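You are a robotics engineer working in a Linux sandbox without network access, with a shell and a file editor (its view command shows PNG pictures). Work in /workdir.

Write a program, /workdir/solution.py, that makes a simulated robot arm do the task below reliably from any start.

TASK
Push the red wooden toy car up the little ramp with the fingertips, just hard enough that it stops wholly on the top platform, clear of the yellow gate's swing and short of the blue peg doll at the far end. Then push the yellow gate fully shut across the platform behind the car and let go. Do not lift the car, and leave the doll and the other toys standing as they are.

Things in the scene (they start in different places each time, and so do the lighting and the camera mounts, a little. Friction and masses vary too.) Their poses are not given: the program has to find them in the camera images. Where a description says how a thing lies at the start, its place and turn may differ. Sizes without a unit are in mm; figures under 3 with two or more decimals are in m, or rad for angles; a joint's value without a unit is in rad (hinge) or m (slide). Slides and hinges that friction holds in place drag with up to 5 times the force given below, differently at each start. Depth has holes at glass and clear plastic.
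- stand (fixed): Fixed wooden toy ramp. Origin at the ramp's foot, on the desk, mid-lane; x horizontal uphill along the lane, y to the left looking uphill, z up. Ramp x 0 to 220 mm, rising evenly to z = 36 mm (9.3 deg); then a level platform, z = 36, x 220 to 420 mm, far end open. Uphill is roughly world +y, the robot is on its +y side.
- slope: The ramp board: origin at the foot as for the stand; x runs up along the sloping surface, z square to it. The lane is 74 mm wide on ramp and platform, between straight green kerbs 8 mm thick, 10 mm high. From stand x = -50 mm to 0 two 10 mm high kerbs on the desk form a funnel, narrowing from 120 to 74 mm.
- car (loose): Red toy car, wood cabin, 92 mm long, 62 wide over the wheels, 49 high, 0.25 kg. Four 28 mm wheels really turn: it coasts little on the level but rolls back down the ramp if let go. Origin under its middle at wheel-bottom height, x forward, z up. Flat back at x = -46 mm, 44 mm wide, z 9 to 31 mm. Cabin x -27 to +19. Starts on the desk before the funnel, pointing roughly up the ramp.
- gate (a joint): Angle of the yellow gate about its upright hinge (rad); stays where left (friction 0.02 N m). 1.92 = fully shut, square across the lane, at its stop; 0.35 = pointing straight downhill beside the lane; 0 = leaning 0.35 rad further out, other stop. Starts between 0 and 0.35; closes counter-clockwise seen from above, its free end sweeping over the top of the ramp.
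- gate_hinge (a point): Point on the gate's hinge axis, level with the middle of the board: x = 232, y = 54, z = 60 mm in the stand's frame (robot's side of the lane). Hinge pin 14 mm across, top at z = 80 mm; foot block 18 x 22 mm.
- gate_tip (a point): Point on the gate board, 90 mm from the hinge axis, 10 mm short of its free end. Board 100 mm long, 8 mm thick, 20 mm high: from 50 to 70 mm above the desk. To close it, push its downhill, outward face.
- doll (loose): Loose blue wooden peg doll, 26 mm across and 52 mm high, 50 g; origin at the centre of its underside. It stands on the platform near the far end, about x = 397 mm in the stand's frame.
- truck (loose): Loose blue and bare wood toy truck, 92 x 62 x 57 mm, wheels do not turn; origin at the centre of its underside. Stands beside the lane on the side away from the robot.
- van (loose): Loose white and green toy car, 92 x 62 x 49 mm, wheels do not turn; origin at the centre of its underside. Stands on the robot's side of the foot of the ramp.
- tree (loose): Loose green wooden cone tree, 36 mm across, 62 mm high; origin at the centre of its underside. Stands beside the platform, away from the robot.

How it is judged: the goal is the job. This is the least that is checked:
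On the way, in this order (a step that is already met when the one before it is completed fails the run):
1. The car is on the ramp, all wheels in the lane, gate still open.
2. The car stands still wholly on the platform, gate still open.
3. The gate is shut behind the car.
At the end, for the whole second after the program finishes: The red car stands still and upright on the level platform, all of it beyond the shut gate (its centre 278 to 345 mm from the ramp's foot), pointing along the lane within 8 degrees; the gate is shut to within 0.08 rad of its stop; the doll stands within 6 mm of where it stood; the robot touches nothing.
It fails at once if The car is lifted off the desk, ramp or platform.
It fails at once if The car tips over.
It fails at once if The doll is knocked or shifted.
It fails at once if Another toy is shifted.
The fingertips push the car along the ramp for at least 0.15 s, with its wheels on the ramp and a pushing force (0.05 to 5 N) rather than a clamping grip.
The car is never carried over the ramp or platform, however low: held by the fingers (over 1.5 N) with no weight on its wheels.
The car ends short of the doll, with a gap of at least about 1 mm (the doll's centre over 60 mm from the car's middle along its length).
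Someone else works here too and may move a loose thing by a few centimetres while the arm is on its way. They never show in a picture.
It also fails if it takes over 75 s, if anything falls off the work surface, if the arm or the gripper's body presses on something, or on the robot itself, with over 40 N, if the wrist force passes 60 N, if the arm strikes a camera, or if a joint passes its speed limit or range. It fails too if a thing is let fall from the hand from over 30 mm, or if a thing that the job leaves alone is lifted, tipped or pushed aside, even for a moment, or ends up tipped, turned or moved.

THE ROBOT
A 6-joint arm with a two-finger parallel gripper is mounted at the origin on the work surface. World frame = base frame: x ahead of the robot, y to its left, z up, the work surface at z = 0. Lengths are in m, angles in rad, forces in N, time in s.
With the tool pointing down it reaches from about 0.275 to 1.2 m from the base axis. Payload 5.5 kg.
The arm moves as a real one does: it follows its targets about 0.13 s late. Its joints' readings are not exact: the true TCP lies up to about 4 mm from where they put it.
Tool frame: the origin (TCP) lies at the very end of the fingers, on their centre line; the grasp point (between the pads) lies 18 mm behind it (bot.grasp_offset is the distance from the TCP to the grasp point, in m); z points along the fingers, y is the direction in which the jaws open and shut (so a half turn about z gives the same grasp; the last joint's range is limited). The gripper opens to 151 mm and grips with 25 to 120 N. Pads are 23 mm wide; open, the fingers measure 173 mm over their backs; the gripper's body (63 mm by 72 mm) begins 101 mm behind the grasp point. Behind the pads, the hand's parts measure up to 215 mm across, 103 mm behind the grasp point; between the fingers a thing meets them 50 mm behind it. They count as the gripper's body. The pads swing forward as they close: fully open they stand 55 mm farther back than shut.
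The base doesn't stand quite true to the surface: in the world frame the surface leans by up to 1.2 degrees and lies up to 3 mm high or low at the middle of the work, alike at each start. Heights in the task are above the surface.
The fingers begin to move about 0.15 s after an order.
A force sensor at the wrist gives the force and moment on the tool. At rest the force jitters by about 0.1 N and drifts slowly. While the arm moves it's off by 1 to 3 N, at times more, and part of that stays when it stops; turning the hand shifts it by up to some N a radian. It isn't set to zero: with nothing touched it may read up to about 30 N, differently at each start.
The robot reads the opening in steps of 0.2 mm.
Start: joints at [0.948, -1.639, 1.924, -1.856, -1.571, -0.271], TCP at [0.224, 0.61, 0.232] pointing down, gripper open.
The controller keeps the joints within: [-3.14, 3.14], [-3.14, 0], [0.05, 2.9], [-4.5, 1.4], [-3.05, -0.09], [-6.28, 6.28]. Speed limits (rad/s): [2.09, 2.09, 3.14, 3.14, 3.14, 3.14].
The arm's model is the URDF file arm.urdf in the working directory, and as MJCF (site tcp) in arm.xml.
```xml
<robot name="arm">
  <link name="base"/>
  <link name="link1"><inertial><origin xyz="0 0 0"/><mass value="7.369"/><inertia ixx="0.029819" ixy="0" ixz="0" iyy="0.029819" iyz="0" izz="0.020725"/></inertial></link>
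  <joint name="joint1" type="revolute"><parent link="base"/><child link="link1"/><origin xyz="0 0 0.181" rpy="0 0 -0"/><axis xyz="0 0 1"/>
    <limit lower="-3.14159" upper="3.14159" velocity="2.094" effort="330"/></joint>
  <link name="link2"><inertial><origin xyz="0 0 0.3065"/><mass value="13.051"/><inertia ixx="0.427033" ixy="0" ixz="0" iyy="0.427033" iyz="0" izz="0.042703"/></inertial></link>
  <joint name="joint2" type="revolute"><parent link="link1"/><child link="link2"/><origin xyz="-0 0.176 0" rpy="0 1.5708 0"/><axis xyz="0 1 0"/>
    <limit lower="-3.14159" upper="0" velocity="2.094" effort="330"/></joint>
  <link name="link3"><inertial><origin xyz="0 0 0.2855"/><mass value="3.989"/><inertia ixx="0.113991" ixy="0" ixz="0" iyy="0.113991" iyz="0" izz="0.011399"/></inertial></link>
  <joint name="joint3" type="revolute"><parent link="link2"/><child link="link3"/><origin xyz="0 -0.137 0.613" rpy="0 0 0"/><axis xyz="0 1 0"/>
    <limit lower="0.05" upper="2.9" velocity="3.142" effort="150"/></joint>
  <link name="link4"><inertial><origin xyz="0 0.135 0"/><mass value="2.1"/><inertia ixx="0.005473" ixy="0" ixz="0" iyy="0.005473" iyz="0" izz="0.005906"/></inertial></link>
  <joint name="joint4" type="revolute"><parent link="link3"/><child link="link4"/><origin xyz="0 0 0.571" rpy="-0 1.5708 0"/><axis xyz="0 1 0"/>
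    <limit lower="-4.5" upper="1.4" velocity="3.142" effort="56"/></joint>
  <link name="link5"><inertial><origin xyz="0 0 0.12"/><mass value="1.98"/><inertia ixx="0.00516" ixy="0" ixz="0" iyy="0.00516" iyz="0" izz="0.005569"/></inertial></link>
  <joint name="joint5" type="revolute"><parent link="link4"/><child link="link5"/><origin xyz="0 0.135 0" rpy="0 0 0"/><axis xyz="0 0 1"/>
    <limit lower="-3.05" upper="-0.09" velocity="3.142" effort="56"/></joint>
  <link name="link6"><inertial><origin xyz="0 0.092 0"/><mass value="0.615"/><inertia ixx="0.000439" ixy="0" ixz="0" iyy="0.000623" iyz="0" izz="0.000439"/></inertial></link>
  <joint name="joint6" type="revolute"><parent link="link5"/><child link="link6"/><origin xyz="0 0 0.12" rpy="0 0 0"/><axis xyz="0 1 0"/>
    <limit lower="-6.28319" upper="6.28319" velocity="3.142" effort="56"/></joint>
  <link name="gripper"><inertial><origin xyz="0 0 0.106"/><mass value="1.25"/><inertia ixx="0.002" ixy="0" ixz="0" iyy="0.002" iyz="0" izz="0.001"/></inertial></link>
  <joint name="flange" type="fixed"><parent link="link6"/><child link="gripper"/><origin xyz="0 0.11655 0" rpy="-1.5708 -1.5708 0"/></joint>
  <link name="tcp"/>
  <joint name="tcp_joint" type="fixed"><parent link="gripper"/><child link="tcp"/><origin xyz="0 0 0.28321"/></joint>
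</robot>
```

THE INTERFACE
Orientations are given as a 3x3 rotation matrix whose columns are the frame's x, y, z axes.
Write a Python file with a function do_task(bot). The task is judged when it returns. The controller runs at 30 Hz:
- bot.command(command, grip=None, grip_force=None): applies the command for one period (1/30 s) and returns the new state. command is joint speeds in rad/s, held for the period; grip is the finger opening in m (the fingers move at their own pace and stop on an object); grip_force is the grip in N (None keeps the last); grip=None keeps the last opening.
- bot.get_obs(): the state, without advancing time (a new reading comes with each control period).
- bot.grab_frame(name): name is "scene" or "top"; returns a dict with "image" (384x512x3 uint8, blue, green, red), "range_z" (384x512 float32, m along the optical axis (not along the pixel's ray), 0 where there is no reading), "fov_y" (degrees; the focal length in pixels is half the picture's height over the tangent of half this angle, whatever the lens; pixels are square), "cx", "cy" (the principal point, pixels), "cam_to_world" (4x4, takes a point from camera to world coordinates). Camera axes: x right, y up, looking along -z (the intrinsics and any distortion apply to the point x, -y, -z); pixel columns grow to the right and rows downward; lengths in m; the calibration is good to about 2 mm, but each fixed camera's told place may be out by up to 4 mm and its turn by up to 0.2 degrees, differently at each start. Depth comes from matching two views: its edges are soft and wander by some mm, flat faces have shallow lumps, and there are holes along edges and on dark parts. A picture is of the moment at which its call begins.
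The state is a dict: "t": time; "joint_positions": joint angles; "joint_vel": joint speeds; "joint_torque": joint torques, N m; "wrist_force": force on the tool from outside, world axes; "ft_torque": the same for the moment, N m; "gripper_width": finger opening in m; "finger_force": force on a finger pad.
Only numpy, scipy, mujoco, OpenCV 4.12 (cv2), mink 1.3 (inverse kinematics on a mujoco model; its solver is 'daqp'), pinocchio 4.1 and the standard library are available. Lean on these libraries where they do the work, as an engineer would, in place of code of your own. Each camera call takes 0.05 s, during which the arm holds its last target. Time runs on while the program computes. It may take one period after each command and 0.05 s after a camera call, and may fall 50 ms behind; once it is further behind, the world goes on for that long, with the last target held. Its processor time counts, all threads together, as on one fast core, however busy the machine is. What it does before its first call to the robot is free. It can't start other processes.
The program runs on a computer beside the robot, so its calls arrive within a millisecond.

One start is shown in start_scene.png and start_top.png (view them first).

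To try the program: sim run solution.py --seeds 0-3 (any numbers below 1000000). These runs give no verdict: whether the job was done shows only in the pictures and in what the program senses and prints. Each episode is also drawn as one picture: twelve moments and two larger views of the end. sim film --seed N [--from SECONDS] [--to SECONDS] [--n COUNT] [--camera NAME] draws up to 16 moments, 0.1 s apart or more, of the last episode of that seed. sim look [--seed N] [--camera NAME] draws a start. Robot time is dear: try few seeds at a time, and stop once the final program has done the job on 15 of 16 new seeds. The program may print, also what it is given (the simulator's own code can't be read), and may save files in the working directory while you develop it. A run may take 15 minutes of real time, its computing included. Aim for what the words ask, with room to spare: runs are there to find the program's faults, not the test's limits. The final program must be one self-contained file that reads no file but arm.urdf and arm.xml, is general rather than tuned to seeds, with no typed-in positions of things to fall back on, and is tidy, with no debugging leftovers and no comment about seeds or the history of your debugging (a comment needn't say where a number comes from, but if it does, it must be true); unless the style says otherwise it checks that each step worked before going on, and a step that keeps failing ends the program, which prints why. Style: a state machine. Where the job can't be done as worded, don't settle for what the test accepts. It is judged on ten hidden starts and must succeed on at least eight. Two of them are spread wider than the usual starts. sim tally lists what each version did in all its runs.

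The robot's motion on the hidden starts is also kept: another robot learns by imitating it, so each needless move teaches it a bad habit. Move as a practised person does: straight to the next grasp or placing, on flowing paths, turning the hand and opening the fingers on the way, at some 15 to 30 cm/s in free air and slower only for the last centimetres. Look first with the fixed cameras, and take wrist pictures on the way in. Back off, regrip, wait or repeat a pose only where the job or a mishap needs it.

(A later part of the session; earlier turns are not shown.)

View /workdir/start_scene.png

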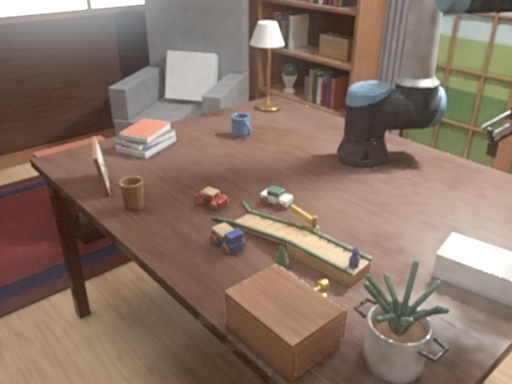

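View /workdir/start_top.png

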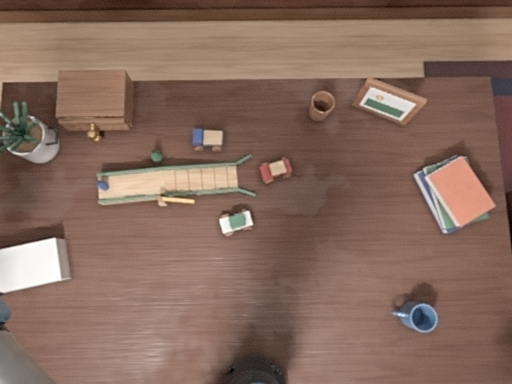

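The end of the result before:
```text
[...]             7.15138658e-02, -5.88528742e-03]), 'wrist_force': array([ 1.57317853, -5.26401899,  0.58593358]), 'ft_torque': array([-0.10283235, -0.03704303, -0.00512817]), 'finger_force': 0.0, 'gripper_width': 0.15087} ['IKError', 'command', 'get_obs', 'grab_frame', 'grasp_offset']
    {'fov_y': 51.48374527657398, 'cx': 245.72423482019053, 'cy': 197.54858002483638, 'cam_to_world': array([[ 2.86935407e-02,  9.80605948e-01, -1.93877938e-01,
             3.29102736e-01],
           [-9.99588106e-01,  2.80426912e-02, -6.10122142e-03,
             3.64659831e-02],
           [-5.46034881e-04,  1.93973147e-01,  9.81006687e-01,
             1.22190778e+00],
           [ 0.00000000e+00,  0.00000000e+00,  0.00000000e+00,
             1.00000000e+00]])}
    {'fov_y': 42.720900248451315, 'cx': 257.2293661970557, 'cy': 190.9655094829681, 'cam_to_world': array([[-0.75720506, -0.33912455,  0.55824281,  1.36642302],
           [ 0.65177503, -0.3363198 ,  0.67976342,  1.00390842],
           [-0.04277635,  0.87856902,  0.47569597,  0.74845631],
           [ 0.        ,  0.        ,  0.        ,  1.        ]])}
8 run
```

```bash
cd /workdir/data; i=0; for n in 596603 596575 596584 596570 600245 600259 600253 600249; do mv 1799187$n.pkl s$i.pkl; i=$((i+1)); done; cd ..; ls pics
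cat > v.py <<'E'
import pickle,cv2,numpy as np
D=[pickle.load(open(f'data/s{i}.pkl','rb')) for i in range(8)]
def tile(l,n): return np.vstack([np.hstack(l[i:i+n]) for i in range(0,len(l),n)])
cv2.imwrite('a.png',tile([cv2.resize(d['top'][0]['image'][110:260,50:350],None,fx=3,fy=3,interpolation=cv2.INTER_CUBIC) for d in D],2))
cv2.imwrite('b.png',tile([cv2.resize(d['scene'][0]['image'][160:310,130:430],None,fx=3,fy=3,interpolation=cv2.INTER_CUBIC) for d in D],2))
def cloud(f):
    z=f['range_z'];F=192/np.tan(np.radians(f['fov_y'])/2);v,u=np.mgrid[:384,:512]
    p=np.dstack([(u-f['cx'])/F*z,-(v-f['cy'])/F*z,-z]);T=f['cam_to_world'];return p@T[:3,:3].T+T[:3,3]
o=[]
for k in('top','scene'):
  for lo,hi in((-.03,.08),(-.012,.012)):
    f=D[0][k][0];P=cloud(f)
    m=(abs(P[...,2])<.025)&(f['range_z']>0)
    for it in range(5):
        c=np.linalg.lstsq(np.c_[P[m][:,:2],np.ones(m.sum())],P[m][:,2],rcond=None)[0]
        h=P[...,2]-P[...,:2]@c[:2]-c[2]; m=(abs(h)<.006)&(f['range_z']>0)
    print(k,c,h[m].std(), np.std((D[0][k][0]['range_z']-D[0][k][1]['range_z'])[m&(D[0][k][1]['range_z']>0)]))
    im=cv2.applyColorMap((np.clip((h-lo)/(hi-lo),0,1)*255).astype('u1'),cv2.COLORMAP_TURBO);im[f['range_z']==0]=0
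    o.append(cv2.resize(im,None,fx=2,fy=2,interpolation=0))
cv2.imwrite('c.png',tile(o,2))
E
python3 v.py
```

View /workdir/a.png

View /workdir/b.png

View /workdir/c.png

```text
top [ 0.01590554 -0.01123137 -0.01024922] 0.0026274995205402426 0.0036897536
top [ 0.01590554 -0.01123137 -0.01024922] 0.0026274995205402426 0.0036897536
scene [ 0.01595078 -0.00788065 -0.00587775] 0.002727836747789431 0.0076817153
scene [ 0.01595078 -0.00788065 -0.00587775] 0.002727836747789431 0.0076817153
```

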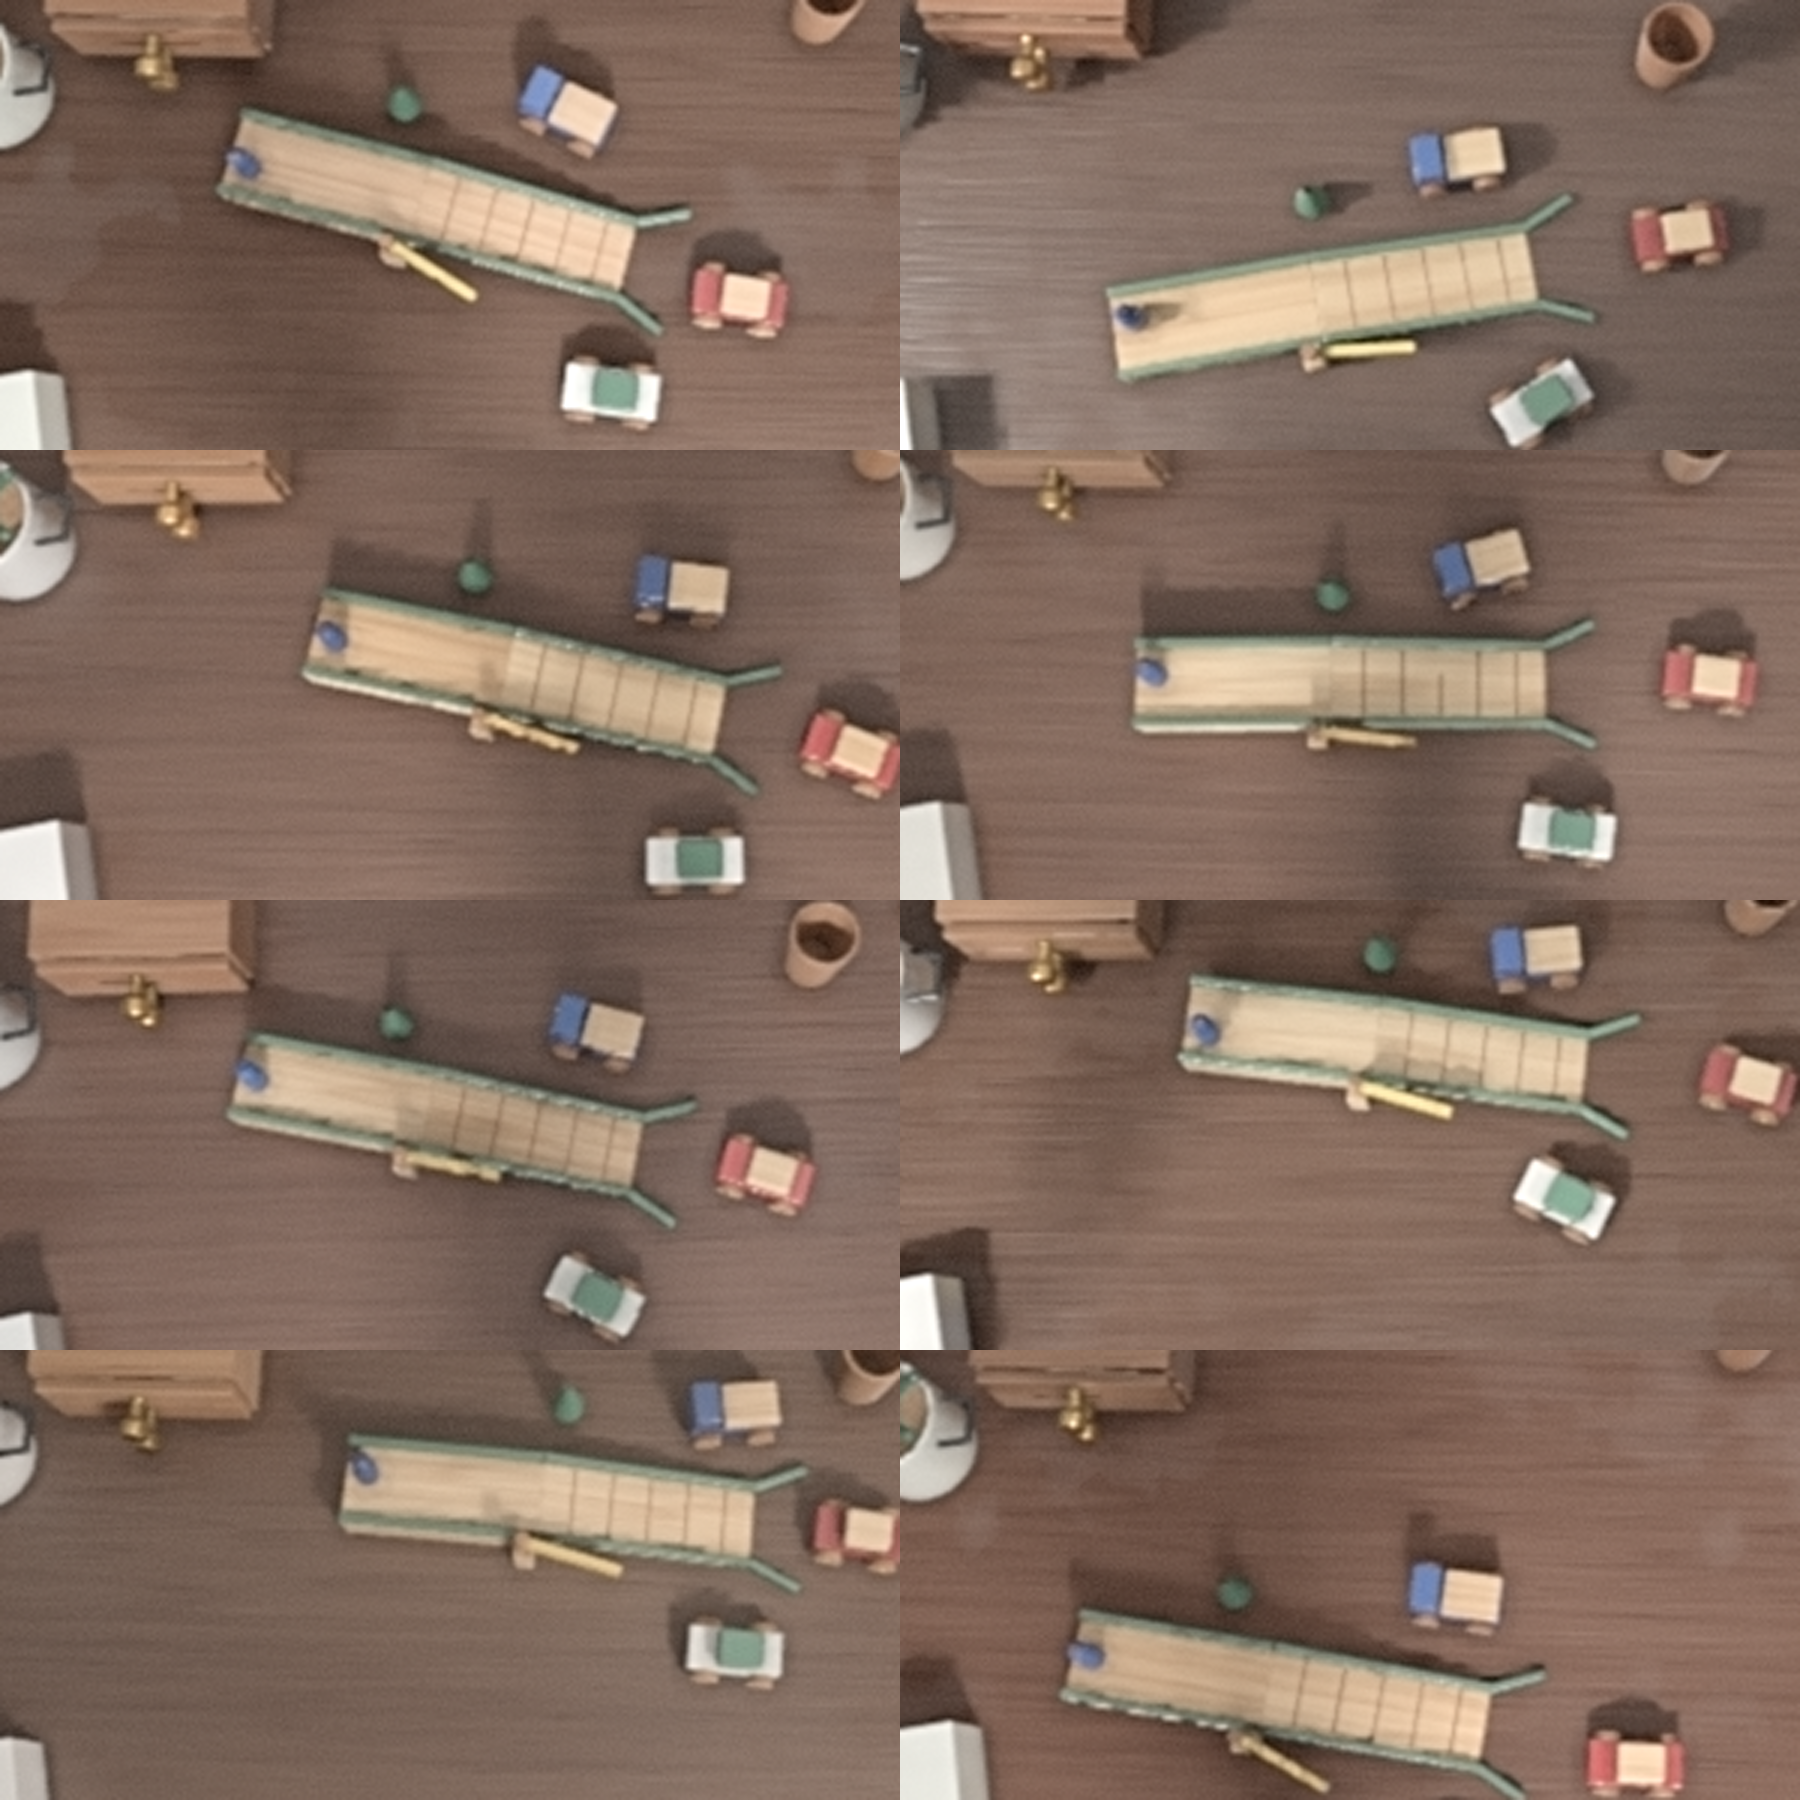

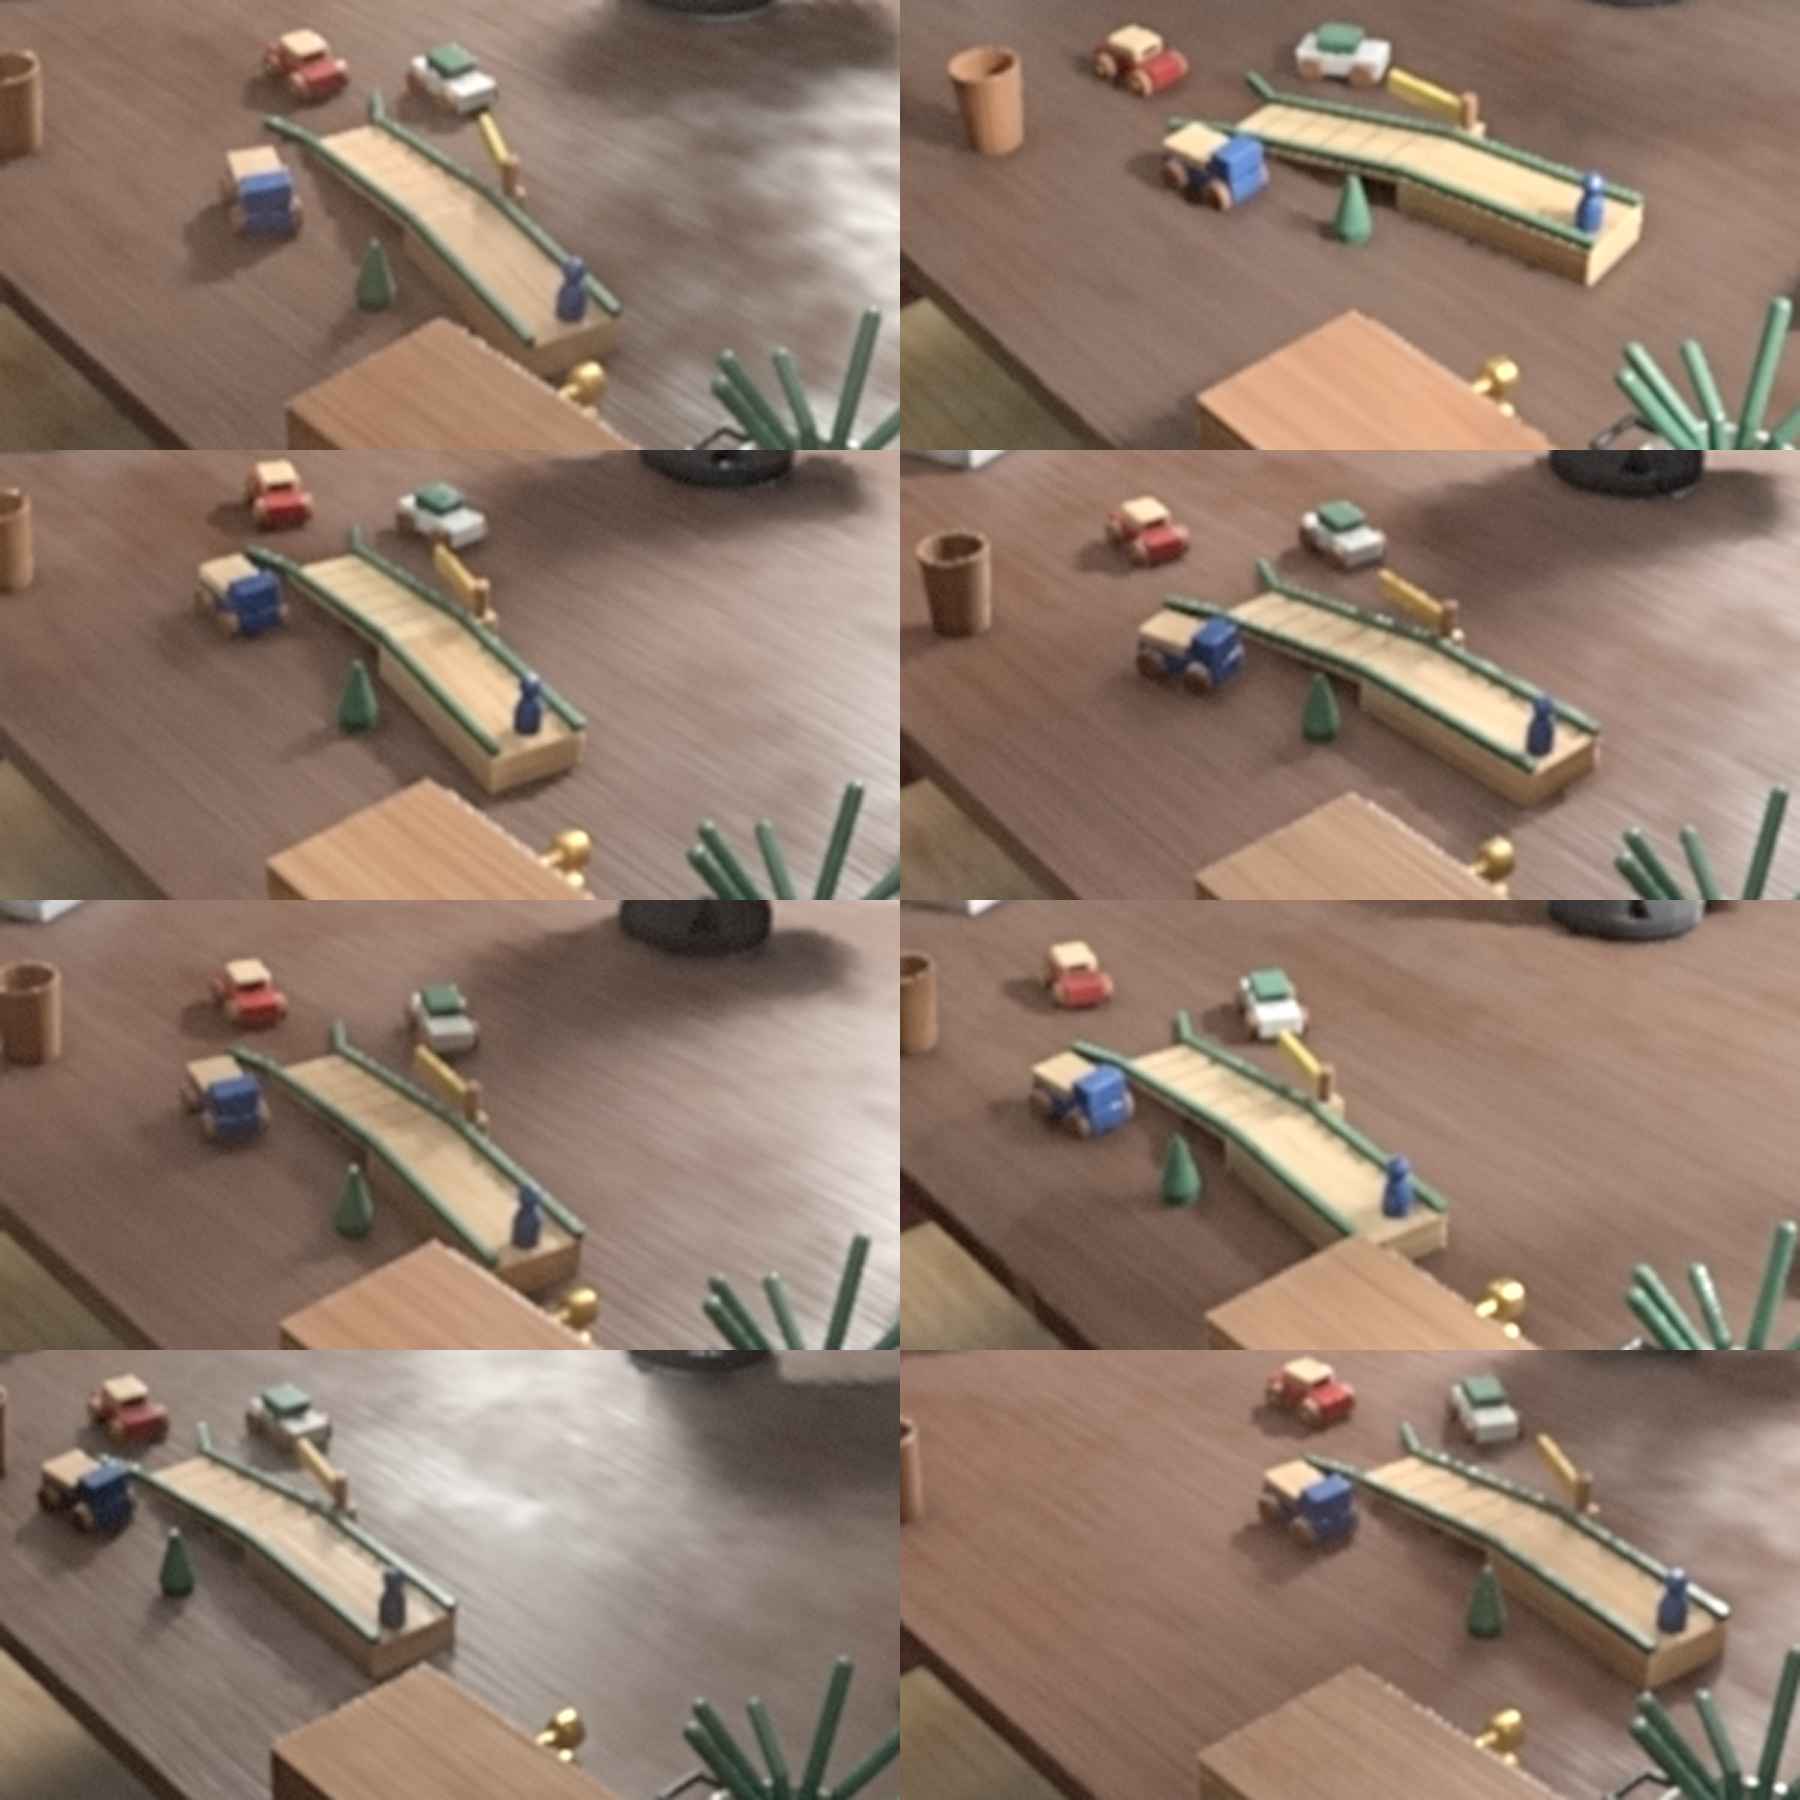

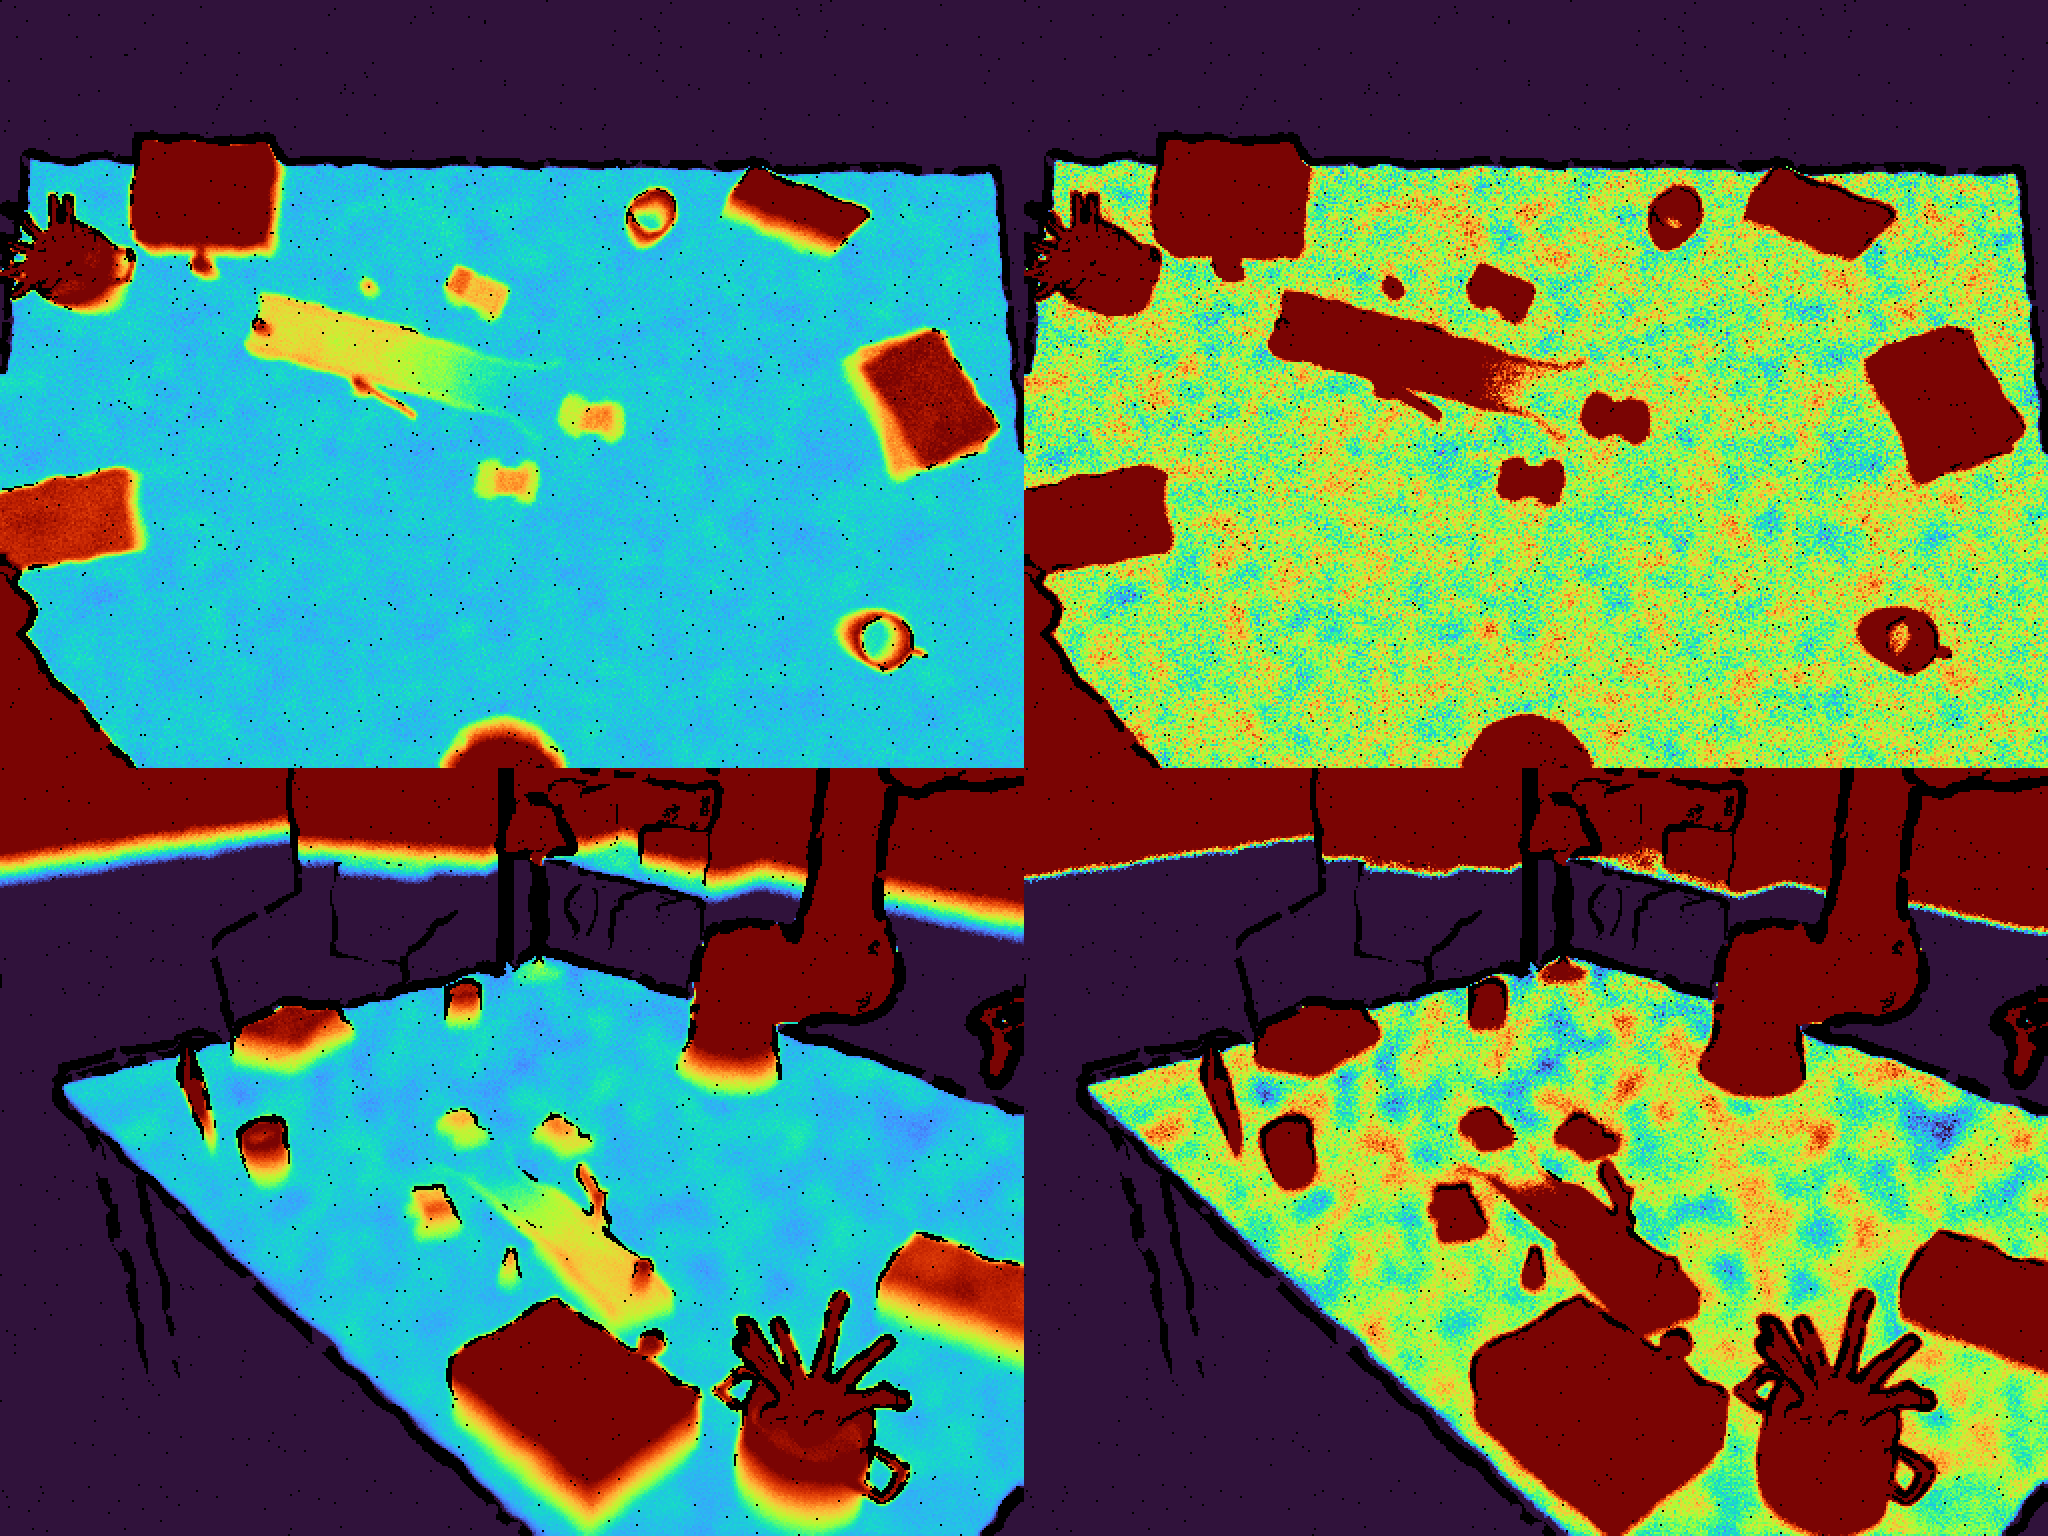

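```bash
cd /workdir; cat > v2.py <<'E'
exec(open('v.py').read().split("cv2.imwrite('a")[0])
def cloud(f):
    z=f['range_z'];F=192/np.tan(np.radians(f['fov_y'])/2);v,u=np.mgrid[:384,:512]
    p=np.dstack([(u-f['cx'])/F*z,-(v-f['cy'])/F*z,-z]);T=f['cam_to_world'];return p@T[:3,:3].T+T[:3,3]
o=[];o2=[]
for k in('top','scene'):
  for d in D:
    f=d[k][0];P=cloud(f)
    ok=(f['range_z']>0)&(np.hypot(P[...,0]-.55,P[...,1]-.1)<.5)
    m=(abs(P[...,2])<.025)&ok
    for it in range(5):
        c=np.linalg.lstsq(np.c_[P[m][:,:2],np.ones(m.sum())],P[m][:,2],rcond=None)[0]
        h=P[...,2]-P[...,:2]@c[:2]-c[2]; m=(abs(h)<.007)&ok
    print(k,c.round(4),round(c@[.6,.15,1]*1e3,1))
    I=f['image'].astype('f4');b,g,r=cv2.split(I);s=b+g+r+30
    red=(r-2*g+b)/s; gr=(g-r)/s; ye=(2*g-r-b)/s
    mm=(red>.12)&(h>.01)&(h<.05)&ok
    n,l,st,ce=cv2.connectedComponentsWithStats(cv2.dilate(mm.astype('u1'),np.ones((9,9))));u,v=ce[1+st[1:,4].argmax()].astype(int)
    A=np.mean([x['image'] for x in d[k]],0).astype('u1')
    o.append(cv2.resize(A[v-24:v+21,u-22:u+23],None,fx=10,fy=10,interpolation=cv2.INTER_CUBIC))
    if d in [] or any(d is D[i] for i in(1,4,7)):
      sl=np.s_[110:260,50:350] if k=='top' else np.s_[160:310,130:430]
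      o2.append(np.hstack([cv2.resize(cv2.applyColorMap(np.clip(128+x[sl]*500,0,255).astype('u1'),cv2.COLORMAP_TURBO),None,fx=2,fy=2) for x in(red,gr,ye)]))
cv2.imwrite('a.png',tile(o,4));cv2.imwrite('b.png',np.vstack(o2))
E
python3 v2.py
```

View /workdir/a.png

View /workdir/b.png

```text
top [ 0.016  -0.0112 -0.0103] -2.4
top [ 0.0169 -0.0073 -0.0062] 2.9
top [ 0.0171 -0.01   -0.0077] 1.0
top [ 0.0162 -0.0138 -0.0069] 0.7
top [ 0.0172 -0.0099 -0.0073] 1.6
top [ 0.0181 -0.0105 -0.0095] -0.2
top [ 0.0193 -0.0123 -0.0133] -3.6
top [ 0.02   -0.0112 -0.0093] 1.0
scene [ 0.0154 -0.007  -0.0055] 2.7
scene [ 0.0194 -0.0101 -0.0107] -0.6
scene [ 0.0144 -0.0083 -0.0036] 3.9
scene [ 0.0172 -0.0104 -0.0069] 1.8
scene [ 0.0143 -0.0116 -0.0009] 5.9
scene [ 0.0154 -0.0139  0.0009] 8.0
scene [ 0.0172 -0.0104 -0.0039] 4.9
scene [ 0.0148 -0.0105 -0.0001] 7.2
```

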